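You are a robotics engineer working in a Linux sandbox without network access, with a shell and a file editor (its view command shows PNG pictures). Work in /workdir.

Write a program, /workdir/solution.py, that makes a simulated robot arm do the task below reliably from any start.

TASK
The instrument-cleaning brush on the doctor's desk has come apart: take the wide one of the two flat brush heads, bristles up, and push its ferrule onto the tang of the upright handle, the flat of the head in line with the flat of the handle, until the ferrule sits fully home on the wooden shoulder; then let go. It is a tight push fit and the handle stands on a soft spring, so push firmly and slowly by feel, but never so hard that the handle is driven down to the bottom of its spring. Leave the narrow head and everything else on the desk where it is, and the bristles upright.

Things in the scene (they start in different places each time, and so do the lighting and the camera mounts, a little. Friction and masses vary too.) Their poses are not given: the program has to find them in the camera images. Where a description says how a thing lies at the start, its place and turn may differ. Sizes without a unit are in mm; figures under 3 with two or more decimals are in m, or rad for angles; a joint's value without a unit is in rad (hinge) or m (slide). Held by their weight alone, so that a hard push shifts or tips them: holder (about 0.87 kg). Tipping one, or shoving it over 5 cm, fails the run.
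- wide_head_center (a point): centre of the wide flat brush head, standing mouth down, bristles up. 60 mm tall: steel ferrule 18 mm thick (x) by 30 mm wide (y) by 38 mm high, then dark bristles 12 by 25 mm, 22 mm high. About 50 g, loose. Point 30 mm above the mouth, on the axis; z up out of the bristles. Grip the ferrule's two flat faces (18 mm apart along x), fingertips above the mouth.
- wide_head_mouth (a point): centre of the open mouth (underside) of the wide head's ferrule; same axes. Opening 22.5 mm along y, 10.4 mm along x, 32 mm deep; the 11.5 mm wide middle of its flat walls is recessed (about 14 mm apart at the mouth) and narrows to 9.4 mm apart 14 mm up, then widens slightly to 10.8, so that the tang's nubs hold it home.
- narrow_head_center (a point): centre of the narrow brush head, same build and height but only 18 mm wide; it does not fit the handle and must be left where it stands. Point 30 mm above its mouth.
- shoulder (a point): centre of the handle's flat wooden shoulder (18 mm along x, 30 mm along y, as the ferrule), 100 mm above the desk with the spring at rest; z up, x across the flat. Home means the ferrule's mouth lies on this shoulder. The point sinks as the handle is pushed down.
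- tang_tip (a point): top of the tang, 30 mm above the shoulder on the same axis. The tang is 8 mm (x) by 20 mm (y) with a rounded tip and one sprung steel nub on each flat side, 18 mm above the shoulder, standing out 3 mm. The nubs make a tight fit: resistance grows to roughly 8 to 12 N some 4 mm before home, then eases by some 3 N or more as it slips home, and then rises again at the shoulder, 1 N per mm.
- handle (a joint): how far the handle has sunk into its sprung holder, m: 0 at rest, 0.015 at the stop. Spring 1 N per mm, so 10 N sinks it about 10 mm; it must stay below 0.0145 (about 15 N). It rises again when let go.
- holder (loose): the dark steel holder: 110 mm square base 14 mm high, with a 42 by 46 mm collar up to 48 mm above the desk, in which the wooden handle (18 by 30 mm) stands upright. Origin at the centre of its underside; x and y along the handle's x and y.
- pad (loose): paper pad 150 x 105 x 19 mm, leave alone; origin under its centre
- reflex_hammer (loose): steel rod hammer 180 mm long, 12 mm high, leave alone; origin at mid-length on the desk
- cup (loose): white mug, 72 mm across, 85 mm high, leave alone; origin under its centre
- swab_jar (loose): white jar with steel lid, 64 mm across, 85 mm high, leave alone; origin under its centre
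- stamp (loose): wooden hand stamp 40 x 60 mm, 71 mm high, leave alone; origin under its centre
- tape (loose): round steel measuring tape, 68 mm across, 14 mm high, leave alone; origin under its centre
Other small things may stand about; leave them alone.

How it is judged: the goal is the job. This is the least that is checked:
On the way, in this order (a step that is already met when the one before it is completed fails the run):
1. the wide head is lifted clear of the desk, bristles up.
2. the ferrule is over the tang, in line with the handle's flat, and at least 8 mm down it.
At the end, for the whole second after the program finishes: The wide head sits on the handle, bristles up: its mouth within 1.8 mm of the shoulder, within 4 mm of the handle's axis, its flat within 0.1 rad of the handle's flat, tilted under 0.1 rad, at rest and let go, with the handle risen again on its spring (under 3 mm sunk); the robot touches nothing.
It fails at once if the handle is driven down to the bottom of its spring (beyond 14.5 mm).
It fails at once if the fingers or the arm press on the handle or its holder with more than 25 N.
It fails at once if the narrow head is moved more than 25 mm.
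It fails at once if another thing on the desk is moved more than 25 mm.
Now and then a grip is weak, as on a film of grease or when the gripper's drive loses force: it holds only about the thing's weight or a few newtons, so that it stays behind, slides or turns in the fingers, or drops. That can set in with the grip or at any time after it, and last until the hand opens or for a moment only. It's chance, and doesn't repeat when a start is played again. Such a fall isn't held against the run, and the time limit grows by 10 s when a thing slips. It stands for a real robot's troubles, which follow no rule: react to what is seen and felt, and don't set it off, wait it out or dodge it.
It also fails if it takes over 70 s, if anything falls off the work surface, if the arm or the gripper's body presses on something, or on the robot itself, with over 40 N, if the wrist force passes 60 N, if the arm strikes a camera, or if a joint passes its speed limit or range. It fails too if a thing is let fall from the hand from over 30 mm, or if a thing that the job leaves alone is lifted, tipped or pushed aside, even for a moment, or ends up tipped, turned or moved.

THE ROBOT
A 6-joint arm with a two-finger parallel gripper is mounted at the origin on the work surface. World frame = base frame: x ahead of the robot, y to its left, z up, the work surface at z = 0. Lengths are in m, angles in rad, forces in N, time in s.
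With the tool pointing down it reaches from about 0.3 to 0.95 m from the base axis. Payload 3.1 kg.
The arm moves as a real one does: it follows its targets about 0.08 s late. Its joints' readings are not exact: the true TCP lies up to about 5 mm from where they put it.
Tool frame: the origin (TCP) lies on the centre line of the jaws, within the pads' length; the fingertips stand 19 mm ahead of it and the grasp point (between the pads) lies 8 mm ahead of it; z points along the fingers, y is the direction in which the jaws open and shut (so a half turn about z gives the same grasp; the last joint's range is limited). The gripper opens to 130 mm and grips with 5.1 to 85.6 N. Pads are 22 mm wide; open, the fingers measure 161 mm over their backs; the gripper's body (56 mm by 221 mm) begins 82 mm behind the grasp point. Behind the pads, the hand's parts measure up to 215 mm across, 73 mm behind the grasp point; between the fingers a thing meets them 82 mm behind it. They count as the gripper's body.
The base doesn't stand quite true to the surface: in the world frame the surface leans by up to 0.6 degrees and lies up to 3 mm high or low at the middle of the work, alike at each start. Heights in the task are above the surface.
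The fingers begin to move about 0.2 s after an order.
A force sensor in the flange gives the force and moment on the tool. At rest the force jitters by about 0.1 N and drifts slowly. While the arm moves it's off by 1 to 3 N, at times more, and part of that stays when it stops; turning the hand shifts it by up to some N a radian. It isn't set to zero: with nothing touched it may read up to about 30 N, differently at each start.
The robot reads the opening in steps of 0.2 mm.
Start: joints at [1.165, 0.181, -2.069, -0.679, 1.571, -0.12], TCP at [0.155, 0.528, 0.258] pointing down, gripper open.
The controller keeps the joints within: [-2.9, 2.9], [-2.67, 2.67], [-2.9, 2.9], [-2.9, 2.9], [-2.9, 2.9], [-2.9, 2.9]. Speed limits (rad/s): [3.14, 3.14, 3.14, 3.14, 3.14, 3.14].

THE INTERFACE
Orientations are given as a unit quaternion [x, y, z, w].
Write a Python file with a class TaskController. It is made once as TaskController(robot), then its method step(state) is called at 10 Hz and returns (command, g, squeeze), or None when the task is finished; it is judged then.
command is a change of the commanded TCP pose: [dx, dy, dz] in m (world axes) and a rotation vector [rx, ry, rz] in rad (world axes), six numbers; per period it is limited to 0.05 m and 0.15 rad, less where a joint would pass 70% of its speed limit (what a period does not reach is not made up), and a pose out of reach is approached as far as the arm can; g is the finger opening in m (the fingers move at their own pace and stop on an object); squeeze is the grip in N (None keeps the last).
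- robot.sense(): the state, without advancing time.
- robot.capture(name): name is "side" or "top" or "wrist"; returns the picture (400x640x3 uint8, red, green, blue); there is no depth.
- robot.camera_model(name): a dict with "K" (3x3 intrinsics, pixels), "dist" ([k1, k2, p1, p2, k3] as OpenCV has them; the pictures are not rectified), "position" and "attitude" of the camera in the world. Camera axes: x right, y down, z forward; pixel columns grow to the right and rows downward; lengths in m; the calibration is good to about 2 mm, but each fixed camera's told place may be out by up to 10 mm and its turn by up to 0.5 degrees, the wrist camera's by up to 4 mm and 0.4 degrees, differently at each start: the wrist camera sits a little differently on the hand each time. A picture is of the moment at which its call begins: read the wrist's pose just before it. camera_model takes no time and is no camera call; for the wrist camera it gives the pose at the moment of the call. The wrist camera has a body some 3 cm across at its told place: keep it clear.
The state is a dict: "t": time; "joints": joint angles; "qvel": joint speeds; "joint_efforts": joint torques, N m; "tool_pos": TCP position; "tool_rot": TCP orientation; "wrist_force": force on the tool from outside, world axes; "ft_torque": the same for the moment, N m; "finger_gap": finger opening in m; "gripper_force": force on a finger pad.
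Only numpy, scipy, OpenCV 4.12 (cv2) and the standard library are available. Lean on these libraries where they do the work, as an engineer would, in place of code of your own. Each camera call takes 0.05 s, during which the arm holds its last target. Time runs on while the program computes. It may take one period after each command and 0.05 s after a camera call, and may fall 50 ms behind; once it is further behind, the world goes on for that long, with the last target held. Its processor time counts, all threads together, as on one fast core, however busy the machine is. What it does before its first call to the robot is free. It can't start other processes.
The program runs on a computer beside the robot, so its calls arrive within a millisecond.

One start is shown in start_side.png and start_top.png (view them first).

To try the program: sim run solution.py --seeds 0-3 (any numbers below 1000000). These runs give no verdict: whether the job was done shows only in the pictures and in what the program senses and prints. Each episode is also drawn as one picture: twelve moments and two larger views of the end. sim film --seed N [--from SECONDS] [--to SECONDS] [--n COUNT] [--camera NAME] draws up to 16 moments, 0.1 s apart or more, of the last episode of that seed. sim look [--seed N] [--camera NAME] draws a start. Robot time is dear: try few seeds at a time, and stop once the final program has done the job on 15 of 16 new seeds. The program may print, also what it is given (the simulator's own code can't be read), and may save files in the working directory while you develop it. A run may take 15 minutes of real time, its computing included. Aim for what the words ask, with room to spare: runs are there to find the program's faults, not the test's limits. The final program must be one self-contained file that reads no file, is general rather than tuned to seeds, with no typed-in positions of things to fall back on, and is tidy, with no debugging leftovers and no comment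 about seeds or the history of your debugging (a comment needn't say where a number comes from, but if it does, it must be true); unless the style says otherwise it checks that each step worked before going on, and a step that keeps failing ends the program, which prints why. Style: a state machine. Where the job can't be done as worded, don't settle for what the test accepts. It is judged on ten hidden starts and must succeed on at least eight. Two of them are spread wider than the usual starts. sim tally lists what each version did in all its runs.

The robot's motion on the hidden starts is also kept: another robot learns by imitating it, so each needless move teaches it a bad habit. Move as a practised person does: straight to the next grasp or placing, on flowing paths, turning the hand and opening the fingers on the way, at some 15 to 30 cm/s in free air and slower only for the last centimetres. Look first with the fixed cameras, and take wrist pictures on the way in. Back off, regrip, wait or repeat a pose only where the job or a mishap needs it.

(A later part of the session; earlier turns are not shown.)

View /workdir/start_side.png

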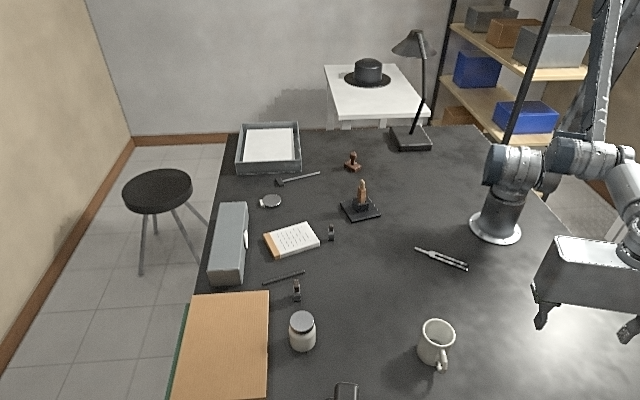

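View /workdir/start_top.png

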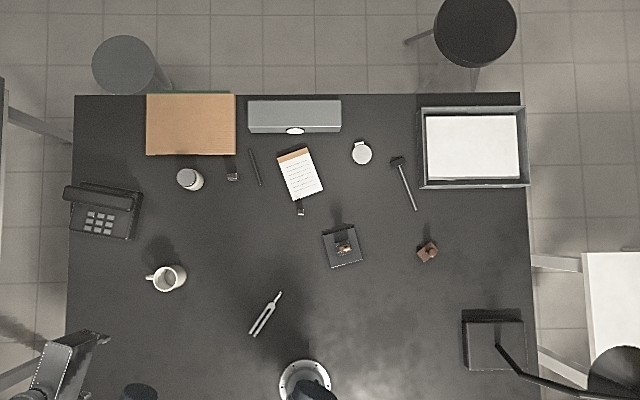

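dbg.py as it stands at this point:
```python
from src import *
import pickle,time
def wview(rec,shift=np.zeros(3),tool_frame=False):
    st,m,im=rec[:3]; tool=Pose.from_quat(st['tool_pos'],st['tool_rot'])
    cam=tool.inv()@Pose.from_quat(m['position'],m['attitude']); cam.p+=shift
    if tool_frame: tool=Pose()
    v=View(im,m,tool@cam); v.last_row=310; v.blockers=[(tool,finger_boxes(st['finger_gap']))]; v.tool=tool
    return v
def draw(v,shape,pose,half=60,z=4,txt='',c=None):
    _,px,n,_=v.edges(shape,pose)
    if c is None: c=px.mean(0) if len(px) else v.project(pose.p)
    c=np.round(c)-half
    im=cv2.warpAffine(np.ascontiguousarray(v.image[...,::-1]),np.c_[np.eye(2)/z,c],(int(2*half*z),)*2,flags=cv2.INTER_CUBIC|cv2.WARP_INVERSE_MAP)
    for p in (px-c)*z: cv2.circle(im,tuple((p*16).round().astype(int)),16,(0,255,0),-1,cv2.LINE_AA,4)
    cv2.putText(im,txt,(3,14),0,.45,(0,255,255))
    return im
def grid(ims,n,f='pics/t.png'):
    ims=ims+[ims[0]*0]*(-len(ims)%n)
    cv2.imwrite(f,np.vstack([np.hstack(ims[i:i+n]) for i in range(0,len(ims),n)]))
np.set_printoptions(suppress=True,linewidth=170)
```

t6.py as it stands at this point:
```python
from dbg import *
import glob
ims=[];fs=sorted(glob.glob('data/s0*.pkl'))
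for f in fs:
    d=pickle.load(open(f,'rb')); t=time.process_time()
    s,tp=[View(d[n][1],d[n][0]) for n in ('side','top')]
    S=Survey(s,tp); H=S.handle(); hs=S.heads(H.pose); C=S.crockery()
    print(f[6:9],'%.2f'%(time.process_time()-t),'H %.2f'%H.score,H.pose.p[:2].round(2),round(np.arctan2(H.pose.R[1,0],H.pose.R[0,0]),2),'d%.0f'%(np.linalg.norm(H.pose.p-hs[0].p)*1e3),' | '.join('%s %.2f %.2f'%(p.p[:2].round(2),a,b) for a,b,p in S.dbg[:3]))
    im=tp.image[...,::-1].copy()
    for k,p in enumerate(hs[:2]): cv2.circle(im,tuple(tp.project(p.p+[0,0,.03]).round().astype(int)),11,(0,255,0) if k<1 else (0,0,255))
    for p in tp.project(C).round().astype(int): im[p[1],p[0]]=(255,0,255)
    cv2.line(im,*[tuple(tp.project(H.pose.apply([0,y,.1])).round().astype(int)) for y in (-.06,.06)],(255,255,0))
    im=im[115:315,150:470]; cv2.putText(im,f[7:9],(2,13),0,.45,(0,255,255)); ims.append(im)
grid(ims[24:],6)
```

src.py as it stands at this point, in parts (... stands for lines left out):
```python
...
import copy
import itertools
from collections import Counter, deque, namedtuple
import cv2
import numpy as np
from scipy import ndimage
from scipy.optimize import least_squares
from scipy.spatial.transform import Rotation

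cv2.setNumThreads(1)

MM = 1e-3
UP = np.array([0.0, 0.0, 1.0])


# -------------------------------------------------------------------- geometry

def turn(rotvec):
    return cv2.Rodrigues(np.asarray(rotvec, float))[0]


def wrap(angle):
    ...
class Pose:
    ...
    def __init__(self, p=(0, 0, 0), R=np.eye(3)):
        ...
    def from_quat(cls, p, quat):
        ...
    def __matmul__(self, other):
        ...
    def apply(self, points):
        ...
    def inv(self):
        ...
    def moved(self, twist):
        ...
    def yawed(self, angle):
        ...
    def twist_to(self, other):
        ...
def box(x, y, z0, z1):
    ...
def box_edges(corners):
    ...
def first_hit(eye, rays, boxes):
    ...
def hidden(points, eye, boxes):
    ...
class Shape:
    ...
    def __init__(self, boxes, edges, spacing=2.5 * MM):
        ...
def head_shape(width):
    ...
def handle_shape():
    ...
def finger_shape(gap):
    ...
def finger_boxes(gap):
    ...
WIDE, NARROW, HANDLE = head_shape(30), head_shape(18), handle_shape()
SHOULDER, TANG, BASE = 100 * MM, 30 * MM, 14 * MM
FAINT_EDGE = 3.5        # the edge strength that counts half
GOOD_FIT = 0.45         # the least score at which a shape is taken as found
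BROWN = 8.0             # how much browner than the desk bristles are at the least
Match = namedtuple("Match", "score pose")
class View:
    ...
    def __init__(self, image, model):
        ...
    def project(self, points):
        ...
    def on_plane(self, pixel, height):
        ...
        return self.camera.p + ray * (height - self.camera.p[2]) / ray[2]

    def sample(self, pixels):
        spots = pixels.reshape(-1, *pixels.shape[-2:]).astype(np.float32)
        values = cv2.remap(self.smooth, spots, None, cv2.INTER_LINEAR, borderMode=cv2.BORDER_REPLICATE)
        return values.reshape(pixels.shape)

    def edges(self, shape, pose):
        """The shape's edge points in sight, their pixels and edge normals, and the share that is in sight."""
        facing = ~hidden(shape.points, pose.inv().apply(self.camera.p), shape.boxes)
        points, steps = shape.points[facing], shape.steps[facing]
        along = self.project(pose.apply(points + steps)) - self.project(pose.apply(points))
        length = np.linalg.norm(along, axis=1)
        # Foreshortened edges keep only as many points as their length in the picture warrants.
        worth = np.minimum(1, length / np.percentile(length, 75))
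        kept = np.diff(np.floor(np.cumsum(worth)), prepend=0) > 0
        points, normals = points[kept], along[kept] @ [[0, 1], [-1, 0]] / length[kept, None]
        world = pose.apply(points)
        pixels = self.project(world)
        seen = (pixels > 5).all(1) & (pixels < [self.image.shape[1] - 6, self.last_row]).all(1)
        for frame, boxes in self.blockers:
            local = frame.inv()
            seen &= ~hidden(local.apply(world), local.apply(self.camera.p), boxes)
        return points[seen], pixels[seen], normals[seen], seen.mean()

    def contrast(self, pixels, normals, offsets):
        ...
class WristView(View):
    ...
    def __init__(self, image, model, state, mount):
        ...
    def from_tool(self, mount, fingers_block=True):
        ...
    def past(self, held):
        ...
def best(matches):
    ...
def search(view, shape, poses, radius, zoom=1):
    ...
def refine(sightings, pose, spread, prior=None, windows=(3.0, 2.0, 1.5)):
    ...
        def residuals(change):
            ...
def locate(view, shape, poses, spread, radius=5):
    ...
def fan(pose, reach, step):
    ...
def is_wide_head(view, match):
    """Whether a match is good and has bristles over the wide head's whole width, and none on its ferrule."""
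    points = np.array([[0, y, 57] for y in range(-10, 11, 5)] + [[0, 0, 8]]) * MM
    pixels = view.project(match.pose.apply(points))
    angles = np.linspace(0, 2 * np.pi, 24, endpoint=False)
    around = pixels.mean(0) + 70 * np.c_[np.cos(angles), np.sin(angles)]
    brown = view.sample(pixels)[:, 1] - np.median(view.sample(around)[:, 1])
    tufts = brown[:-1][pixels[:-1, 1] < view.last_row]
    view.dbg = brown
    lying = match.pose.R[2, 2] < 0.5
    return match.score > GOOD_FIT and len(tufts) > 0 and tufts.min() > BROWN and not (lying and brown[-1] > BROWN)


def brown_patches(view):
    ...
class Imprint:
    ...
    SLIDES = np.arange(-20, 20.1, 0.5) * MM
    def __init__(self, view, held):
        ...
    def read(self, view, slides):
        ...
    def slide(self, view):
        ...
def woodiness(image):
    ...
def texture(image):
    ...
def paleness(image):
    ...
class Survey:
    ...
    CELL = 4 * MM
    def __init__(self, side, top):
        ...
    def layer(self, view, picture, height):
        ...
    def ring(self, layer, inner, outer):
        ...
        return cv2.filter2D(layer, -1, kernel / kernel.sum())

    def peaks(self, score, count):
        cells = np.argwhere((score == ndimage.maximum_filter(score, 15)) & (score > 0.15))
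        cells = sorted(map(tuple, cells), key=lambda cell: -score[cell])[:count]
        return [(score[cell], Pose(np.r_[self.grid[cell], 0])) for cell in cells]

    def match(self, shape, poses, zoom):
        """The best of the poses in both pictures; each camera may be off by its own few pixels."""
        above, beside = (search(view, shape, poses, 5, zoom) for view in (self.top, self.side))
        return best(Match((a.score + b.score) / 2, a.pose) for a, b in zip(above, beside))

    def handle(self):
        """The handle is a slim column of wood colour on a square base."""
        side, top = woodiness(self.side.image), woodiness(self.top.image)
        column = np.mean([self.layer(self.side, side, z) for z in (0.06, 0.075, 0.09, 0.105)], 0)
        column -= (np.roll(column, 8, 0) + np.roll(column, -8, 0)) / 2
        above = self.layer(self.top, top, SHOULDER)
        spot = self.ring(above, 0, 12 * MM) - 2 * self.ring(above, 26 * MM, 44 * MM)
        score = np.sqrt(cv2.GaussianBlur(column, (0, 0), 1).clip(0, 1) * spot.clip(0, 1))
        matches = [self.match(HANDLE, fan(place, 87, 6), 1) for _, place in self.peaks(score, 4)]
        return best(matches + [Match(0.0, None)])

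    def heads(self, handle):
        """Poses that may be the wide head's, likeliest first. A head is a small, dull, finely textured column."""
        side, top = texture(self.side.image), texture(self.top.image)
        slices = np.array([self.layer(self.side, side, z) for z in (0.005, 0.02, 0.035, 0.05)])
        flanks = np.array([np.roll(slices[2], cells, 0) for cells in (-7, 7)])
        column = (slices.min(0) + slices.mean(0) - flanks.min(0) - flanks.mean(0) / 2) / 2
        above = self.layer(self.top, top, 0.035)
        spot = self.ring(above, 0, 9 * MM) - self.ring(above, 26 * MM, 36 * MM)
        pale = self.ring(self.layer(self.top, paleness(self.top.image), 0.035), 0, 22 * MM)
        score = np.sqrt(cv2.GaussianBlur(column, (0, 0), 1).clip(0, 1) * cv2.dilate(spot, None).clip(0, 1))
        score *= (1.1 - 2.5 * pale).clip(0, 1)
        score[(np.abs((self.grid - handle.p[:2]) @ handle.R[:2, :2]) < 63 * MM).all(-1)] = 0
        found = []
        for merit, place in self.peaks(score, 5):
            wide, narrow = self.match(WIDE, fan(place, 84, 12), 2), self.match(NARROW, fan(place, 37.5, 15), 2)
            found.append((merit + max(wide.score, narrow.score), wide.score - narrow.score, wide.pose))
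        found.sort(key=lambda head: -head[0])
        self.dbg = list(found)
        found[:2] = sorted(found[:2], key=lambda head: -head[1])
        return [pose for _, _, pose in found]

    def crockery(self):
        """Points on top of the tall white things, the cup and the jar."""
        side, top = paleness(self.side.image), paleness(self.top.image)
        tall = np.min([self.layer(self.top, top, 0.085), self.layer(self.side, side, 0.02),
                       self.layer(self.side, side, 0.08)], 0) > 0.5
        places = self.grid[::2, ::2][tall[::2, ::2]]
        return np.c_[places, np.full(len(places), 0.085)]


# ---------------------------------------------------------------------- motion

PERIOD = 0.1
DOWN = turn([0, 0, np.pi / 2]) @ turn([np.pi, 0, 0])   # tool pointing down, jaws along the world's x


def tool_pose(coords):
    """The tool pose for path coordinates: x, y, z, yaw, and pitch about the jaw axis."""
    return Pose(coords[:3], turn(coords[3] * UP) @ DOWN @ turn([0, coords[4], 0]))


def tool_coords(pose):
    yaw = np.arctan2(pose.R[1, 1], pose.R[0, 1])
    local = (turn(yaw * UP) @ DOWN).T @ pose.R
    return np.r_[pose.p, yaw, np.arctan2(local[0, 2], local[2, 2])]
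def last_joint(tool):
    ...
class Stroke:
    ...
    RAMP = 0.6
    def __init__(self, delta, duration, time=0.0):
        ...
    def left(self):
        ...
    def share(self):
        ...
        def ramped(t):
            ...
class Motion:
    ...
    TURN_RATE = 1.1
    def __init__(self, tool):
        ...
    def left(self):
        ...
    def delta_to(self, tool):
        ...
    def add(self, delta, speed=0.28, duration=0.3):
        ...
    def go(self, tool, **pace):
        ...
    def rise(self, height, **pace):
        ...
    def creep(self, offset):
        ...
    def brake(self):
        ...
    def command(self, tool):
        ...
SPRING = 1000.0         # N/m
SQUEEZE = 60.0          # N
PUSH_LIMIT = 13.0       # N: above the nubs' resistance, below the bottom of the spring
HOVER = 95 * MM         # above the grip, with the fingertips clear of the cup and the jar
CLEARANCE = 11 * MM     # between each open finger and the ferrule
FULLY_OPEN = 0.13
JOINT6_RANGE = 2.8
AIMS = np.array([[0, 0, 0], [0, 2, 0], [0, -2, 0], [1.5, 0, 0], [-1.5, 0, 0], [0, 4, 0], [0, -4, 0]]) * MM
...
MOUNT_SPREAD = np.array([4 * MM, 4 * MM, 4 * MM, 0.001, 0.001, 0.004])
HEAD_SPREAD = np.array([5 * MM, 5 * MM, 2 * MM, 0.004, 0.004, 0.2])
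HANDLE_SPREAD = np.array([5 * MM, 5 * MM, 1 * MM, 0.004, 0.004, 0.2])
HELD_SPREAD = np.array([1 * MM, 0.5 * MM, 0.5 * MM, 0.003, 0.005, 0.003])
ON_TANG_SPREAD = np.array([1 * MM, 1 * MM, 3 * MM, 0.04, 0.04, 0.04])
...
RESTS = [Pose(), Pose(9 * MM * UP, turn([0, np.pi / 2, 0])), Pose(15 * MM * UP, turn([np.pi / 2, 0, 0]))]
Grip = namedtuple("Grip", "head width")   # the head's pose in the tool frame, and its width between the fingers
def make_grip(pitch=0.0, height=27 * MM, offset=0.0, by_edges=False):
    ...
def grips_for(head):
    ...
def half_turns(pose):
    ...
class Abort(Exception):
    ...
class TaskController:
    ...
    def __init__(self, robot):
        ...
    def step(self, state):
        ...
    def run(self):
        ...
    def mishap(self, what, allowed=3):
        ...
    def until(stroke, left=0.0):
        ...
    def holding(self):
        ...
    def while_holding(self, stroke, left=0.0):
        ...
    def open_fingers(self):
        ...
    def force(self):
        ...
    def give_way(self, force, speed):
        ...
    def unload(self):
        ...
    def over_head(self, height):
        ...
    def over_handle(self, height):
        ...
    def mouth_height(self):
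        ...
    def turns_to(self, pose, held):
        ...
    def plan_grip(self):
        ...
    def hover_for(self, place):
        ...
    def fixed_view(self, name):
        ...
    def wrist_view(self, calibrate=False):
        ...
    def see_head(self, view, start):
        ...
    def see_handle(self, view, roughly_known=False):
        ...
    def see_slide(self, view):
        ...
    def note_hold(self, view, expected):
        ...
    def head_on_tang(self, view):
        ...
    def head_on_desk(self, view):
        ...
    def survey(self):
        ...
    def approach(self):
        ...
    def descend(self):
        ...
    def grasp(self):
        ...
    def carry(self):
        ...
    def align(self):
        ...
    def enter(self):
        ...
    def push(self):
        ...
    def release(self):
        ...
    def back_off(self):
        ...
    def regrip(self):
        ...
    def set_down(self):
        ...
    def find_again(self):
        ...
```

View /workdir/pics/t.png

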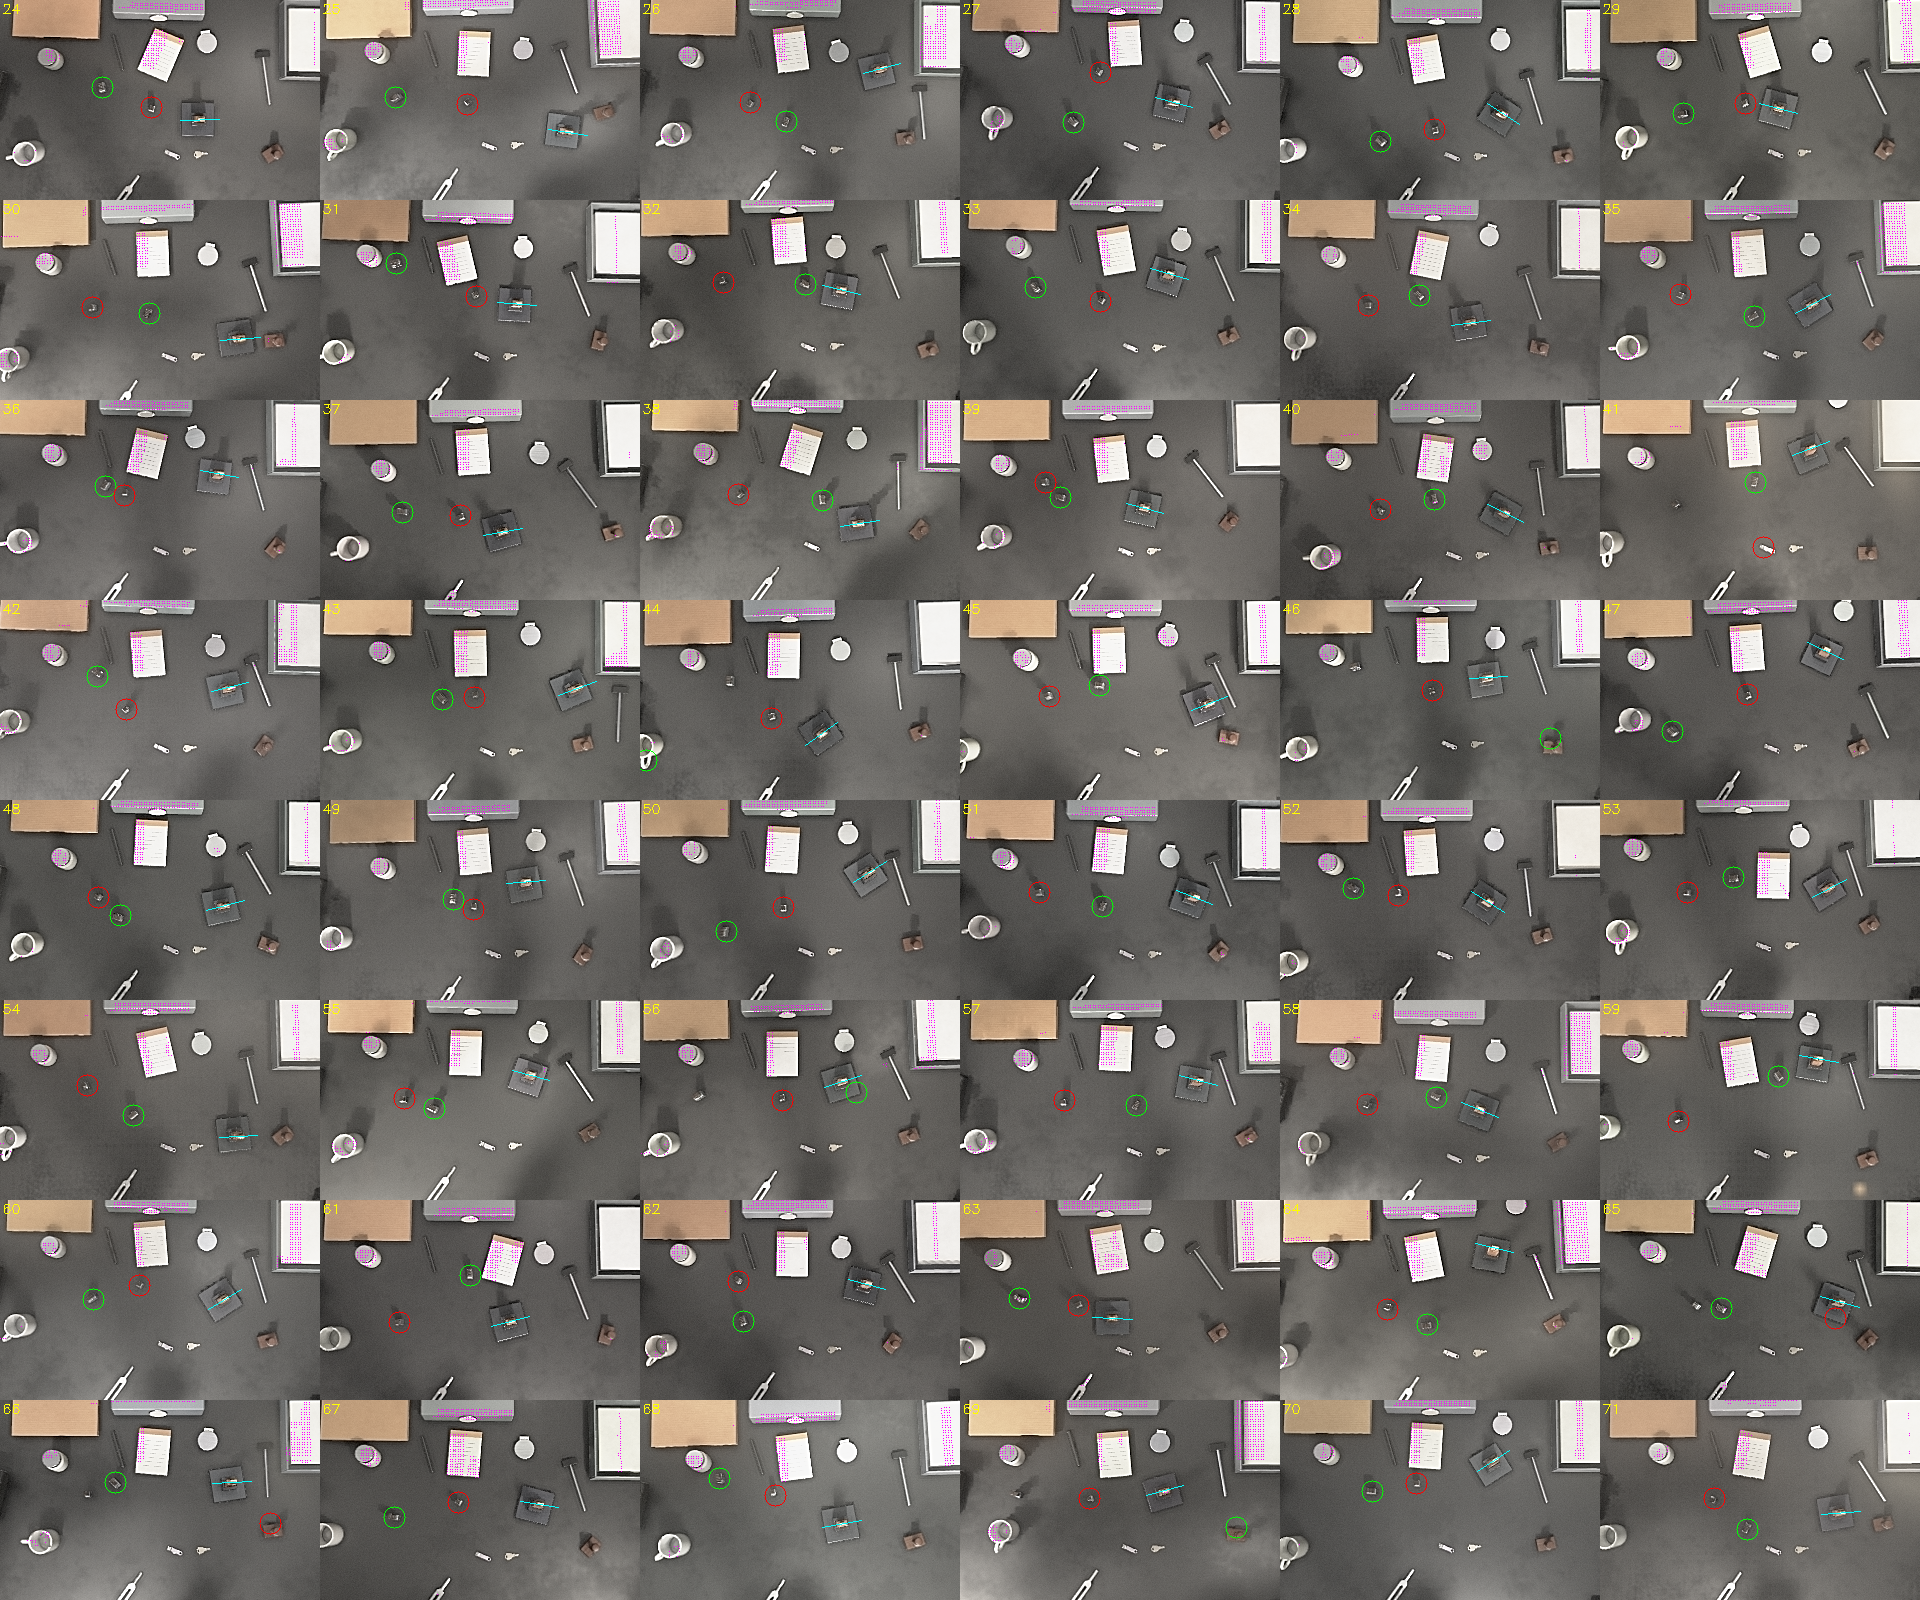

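```bash
cd /workdir; cat > t14.py <<'E'
from dbg import *
import glob
# labels: the two heads
fix={1:[(.53,.09),(.59,.23)],41:[(.57,.01),(.5,.26)],44:[(.49,.09),(.62,.22)],46:[(.55,.02),(.63,.25)],56:[(.53,.04),(.56,.31)],65:[(.5,.12),(.51,.2)],66:[(.57,.15),(.54,.24)],69:[(.53,.09),(.54,.33)]}
rows=[]
for f in sorted(glob.glob('data/s0*.pkl')):
    k=int(f[6:9]); d=pickle.load(open(f,'rb'))
    s,tp=[View(d[n][1],d[n][0]) for n in ('side','top')]
    S=Survey(s,tp); H=S.handle().pose; hs=S.heads(H)
    truth=np.array(fix.get(k,[h.p[:2] for h in hs[:2]]))
    self=S
    side, top = texture(s.image), texture(tp.image)
    slices = np.array([self.layer(self.side, side, z) for z in (0.005, 0.02, 0.035, 0.05)])
    flanks = np.array([np.roll(slices[2], cells, 0) for cells in (-7, 7)])
    column = cv2.GaussianBlur((slices.min(0) + slices.mean(0) - flanks.min(0) - flanks.mean(0) / 2) / 2,(0,0),1).clip(0,1)
    above = self.layer(self.top, top, 0.035)
    core=self.ring(above, 0, 9 * MM); ring=self.ring(above, 24 * MM, 34 * MM)
    spot=(core-ring).clip(0,1)
    paleL=self.layer(self.top, paleness(self.top.image), 0.035); pale = self.ring(paleL, 0, 22 * MM)
    column=cv2.dilate(column,np.ones((5,7)))
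    score=np.sqrt(spot*(.3+.7*column))*(1.1-2.5*pale).clip(0,1)
    score[(np.abs((self.grid - H.p[:2]) @ H.R[:2, :2]) < 70 * MM).all(-1)] = 0
    wood=self.ring(self.layer(tp,woodiness(tp.image),.035),0,22*MM)
    lines=np.min([cv2.blur(above,ks) for ks in ((1,1),)],0)
    n=0
    for merit,place in S.peaks(score,10):
        c=tuple(np.round((place.p[:2]-S.grid[0,0])/S.CELL).astype(int))
        res=[]
        for shape,poses in ((WIDE,fan(place,84,12)),(NARROW,fan(place,37.5,15))):
            a,b=search(tp,shape,poses,3,2),search(s,shape,poses,7,2); i=np.argmax([x.score+y.score for x,y in zip(a,b)]); res.append((a[i],b[i]))
        (aw,bw),(an,bn)=res; a,b=max(res,key=lambda r:r[0].score+r[1].score)
        px=s.project(b.pose.apply([[0,0,.058],[0,0,.052],[0,0,.02],[0,0,.01]])); ch=s.sample(px)[:,1]
        ang=np.linspace(0,6.28,24,endpoint=False); circ=np.c_[np.cos(ang),np.sin(ang)]
        bg=np.median(s.sample(px[1]+14*circ)[:,1])
        rim=cv2.remap(top,(tp.project(a.pose.p+[0,0,.03])+9.5*circ)[None].astype(np.float32),None,1)[0]
        lab=np.linalg.norm(truth-a.pose.p[:2],axis=1).min()<.03; n+=lab
        rows.append([k,lab,*a.pose.p[:2],spot[c],column[c],pale[c],wood[c],a.score,b.score,ch[:2].mean()-bg,ch[2:].mean()-bg,np.sort(rim)[-3],aw.score-an.score,bw.score-bn.score])
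    if n!=2: print('recall',k,n)
np.save('data/feat.npy',np.array(rows,float))
E
OMP_NUM_THREADS=1 python3 t14.py; python3 - <<'E'
import numpy as np
np.set_printoptions(suppress=True,precision=2,linewidth=200)
R=np.load('data/feat.npy'); y=R[:,1]>0
for i,n in enumerate('spot col pale wood top side brownT brownB rim'.split()): print(n,np.percentile(R[y,4+i],[0,3,10,50,90,97,100]),np.percentile(R[~y,4+i],[0,10,50,90,97,100]))
from scipy.optimize import minimize
X=R[:,4:13].copy(); X[:,6:8]=X[:,6:8].clip(0,10)/10
def loss(w): z=X@w[:-1]+w[-1]; return np.logaddexp(0,-z*np.where(y,1,-1)).sum()+.02*(w[:-1]**2).sum()
w=minimize(loss,np.zeros(10)).x; print(w); z=X@w[:-1]+w[-1]
m=[(z[(R[:,0]==k)&y].min()-z[(R[:,0]==k)&~y].max(),k) for k in range(72)]; print(np.array(sorted(m)[:8]).T)
E
```

```text
spot [0.54 0.65 0.69 0.9  0.98 0.99 1.  ] [0.27 0.49 0.63 0.81 0.84 0.9 ]
col [0.5  0.72 0.82 0.96 0.99 1.   1.  ] [0.07 0.19 0.73 0.97 0.98 1.  ]
pale [0.   0.   0.   0.04 0.1  0.12 0.17] [0.   0.   0.04 0.13 0.15 0.18]
wood [0.   0.   0.   0.   0.   0.   0.01] [0.   0.   0.   0.28 0.35 0.48]
top [0.42 0.47 0.51 0.59 0.66 0.69 0.74] [0.32 0.43 0.52 0.65 0.68 0.7 ]
side [0.46 0.5  0.53 0.59 0.67 0.69 0.71] [0.16 0.28 0.5  0.61 0.64 0.73]
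brownT [-8.12  5.74  7.99 12.69 18.62 21.49 26.6 ] [-14.04  -3.97   1.26  49.06  63.48  76.9 ]
brownB [-10.6   -8.53  -7.27  -3.48   0.53   2.32  14.41] [-16.47  -5.35   0.96  53.35  66.98  99.55]
rim [0.   0.   0.   0.15 0.61 1.   1.  ] [0.06 0.7  1.   1.   1.   1.  ]
[  4.12   9.97   0.24  -3.99   4.61   5.88   7.21  -5.2   -6.49 -16.48]
[[ 1.63  3.18  4.62  4.92  5.6   5.76  5.86  6.1 ]
 [16.   46.   31.   57.   63.   23.   45.   61.  ]]
```

```bash
cd /workdir; python3 - <<'E'
s=open('src.py').read()
a=s.index('    def match(self, shape'); b=s.index('    def handle(self)')
s=s[:a]+'''    def match(self, shape, poses, zoom):
        """The best of the poses in both pictures: its score, and where each camera, off by its own bit, sees it."""
        above, beside = search(self.top, shape, poses, 4, zoom), search(self.side, shape, poses, 7, zoom)
        return max((((a.score + b.score) / 2, a.pose, b.pose) for a, b in zip(above, beside)), key=lambda m: m[0])

'''+s[b:]
s=s.replace('''        matches = [self.match(HANDLE, fan(place, 87, 6), 1) for _, place in self.peaks(score, 4)]
''','''        matches = [Match(*self.match(HANDLE, fan(place, 87, 6), 1)[:2]) for place, _ in self.peaks(score, 4)]
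''').replace("return [(score[cell], Pose(np.r_[self.grid[cell], 0])) for cell in cells]","return [(Pose(np.r_[self.grid[cell], 0]), cell) for cell in cells]")
a=s.index('    def heads(self'); b=s.index('# ---------------------------------------------------------------------- motion')
s=s[:a]+'''    def heads(self, handle):
        """Poses that may be the wide head's, likeliest first.

        A head is a small, finely textured column with bare desk around it, brown on top and grey below.
        """
        side, top = texture(self.side.image), texture(self.top.image)
        slices = np.array([self.layer(self.side, side, z) for z in (0.005, 0.02, 0.035, 0.05)])
        flanks = np.array([np.roll(slices[2], cells, 0) for cells in (-7, 7)])
        column = (slices.min(0) + slices.mean(0) - flanks.min(0) - flanks.mean(0) / 2) / 2
        column = cv2.dilate(cv2.GaussianBlur(column, (0, 0), 1).clip(0, 1), np.ones((5, 7)))
        above = self.layer(self.top, top, 0.035)
        spot = (self.ring(above, 0, 9 * MM) - self.ring(above, 24 * MM, 34 * MM)).clip(0, 1)
        pale = self.ring(self.layer(self.top, paleness(self.top.image), 0.035), 0, 22 * MM)
        score = np.sqrt(spot * (0.3 + 0.7 * column)) * (1.1 - 2.5 * pale).clip(0, 1)
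        score[(np.abs((self.grid - handle.p[:2]) @ handle.R[:2, :2]) < 70 * MM).all(-1)] = 0
        found = []
        for place, cell in self.peaks(score, 8):
            wide, narrow = self.match(WIDE, fan(place, 84, 12), 2), self.match(NARROW, fan(place, 37.5, 15), 2)
            fit, from_top, from_side = wide if wide[0] > narrow[0] else narrow
            brown = self.side.brownness(from_side.apply(np.outer([58, 52, 20, 10], MM * UP)), 14)
            tip, foot = (brown.reshape(2, 2).mean(1) / 10).clip(0, 1)
            rim = self.top.project(from_top.p + 0.03 * UP) + 9.5 * CIRCLE
            clutter = np.percentile(ndimage.map_coordinates(top, rim.T[::-1], order=1), 90)
            merit = 4 * spot[cell] + 10 * column[cell] + 10 * fit + 7 * tip - 6 * foot - 6 * clutter
            found.append((merit, wide[0] - narrow[0], wide[1]))
        found.sort(key=lambda head: -head[0])
        self.dbg = list(found)
        found[:2] = sorted(found[:2], key=lambda head: -head[1])
        return [pose for _, _, pose in found]

    def crockery(self):
        """Points on top of the pale things of about the size of the cup and the jar, taken to be as tall."""
        pale = (self.layer(self.top, paleness(self.top.image), 0.085) > 0.3).astype(np.uint8)
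        solid = cv2.morphologyEx(ndimage.binary_fill_holes(pale).astype(np.uint8), cv2.MORPH_OPEN, np.ones((7, 7)))
        _, labels, stats, _ = cv2.connectedComponentsWithStats(solid)
        places = self.grid[(solid > 0) & (stats[labels, cv2.CC_STAT_AREA] * self.CELL ** 2 < 0.1 ** 2)]
        return np.c_[places, np.full(len(places), 0.085)]


'''+s[b:]
s=s.replace('''    def edges(self, shape, pose):''','''    def brownness(self, points, radius):
        """How much browner the picture is at each point than on a circle of that many pixels about them."""
        pixels = self.project(points)
        return self.sample(pixels)[:, 1] - np.median(self.sample(pixels.mean(0) + radius * CIRCLE)[:, 1])

    def edges(self, shape, pose):''')
a=s.index("    points = np.array([[0, y, 57]"); b=s.index("    view.dbg = brown")
s=s[:a]+'''    points = match.pose.apply(np.array([[0, y, 57] for y in range(-10, 11, 5)] + [[0, 0, 8]]) * MM)
    brown = view.brownness(points, 70)
    tufts = brown[:-1][view.project(points[:-1])[:, 1] < view.last_row]
'''+s[b:]
s=s.replace('''UP = np.array([0.0, 0.0, 1.0])
''','''UP = np.array([0.0, 0.0, 1.0])
CIRCLE = np.array([[np.cos(angle), np.sin(angle)] for angle in np.radians(range(0, 360, 15))])
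''')
open('src.py','w').write(s)
E
OMP_NUM_THREADS=1 python3 t6.py > t6.log; head -3 t6.log; python3 - <<'E'
import re,numpy as np
r=[]
for l in open('t6.log'):
    m=re.findall(r'\] (-?\d+\.\d+) (-?\d+\.\d+)',l.split(' d')[1]); m=np.array(m,float); r.append((int(l[:3]),m[1,0]-m[2,0],abs(m[0,1]-m[1,1])))
r=np.array(r); print(r[np.argsort(r[:,1])[:5]].T, r[np.argsort(r[:,2])[:8]].T)
E
```

View /workdir/pics/t.png

```text
000 0.26 H 0.67 [ 0.56 -0.09] -0.58 d358 [0.56 0.08] 24.99 -0.04 | [0.59 0.26] 22.07 0.01 | [ 0.38 -0.02] 12.43 0.03
001 0.26 H 0.66 [ 0.42 -0.08] 0.58 d348 [0.53 0.06] 18.65 -0.08 | [0.59 0.22] 16.86 0.04 | [0.65 0.28] 10.01 0.02
002 0.26 H 0.67 [ 0.63 -0.12] -0.47 d408 [0.53 0.08] 26.28 -0.04 | [0.51 0.27] 24.42 0.00 | [ 0.38 -0.02] 11.86 0.04
[[1.60e+01 6.50e+01 5.70e+01 3.10e+01 6.90e+01]
 [4.50e-01 7.50e-01 4.01e+00 4.52e+00 5.52e+00]
 [5.00e-02 5.00e-02 1.30e-01 0.00e+00 1.30e-01]] [[3.100e+01 3.700e+01 4.200e+01 6.700e+01 4.000e+00 6.300e+01 6.400e+01
  2.000e+00]
 [4.520e+00 1.284e+01 8.440e+00 1.013e+01 1.311e+01 5.820e+00 1.235e+01
  1.256e+01]
 [0.000e+00 2.000e-02 2.000e-02 3.000e-02 4.000e-02 4.000e-02 4.000e-02
  4.000e-02]]
```

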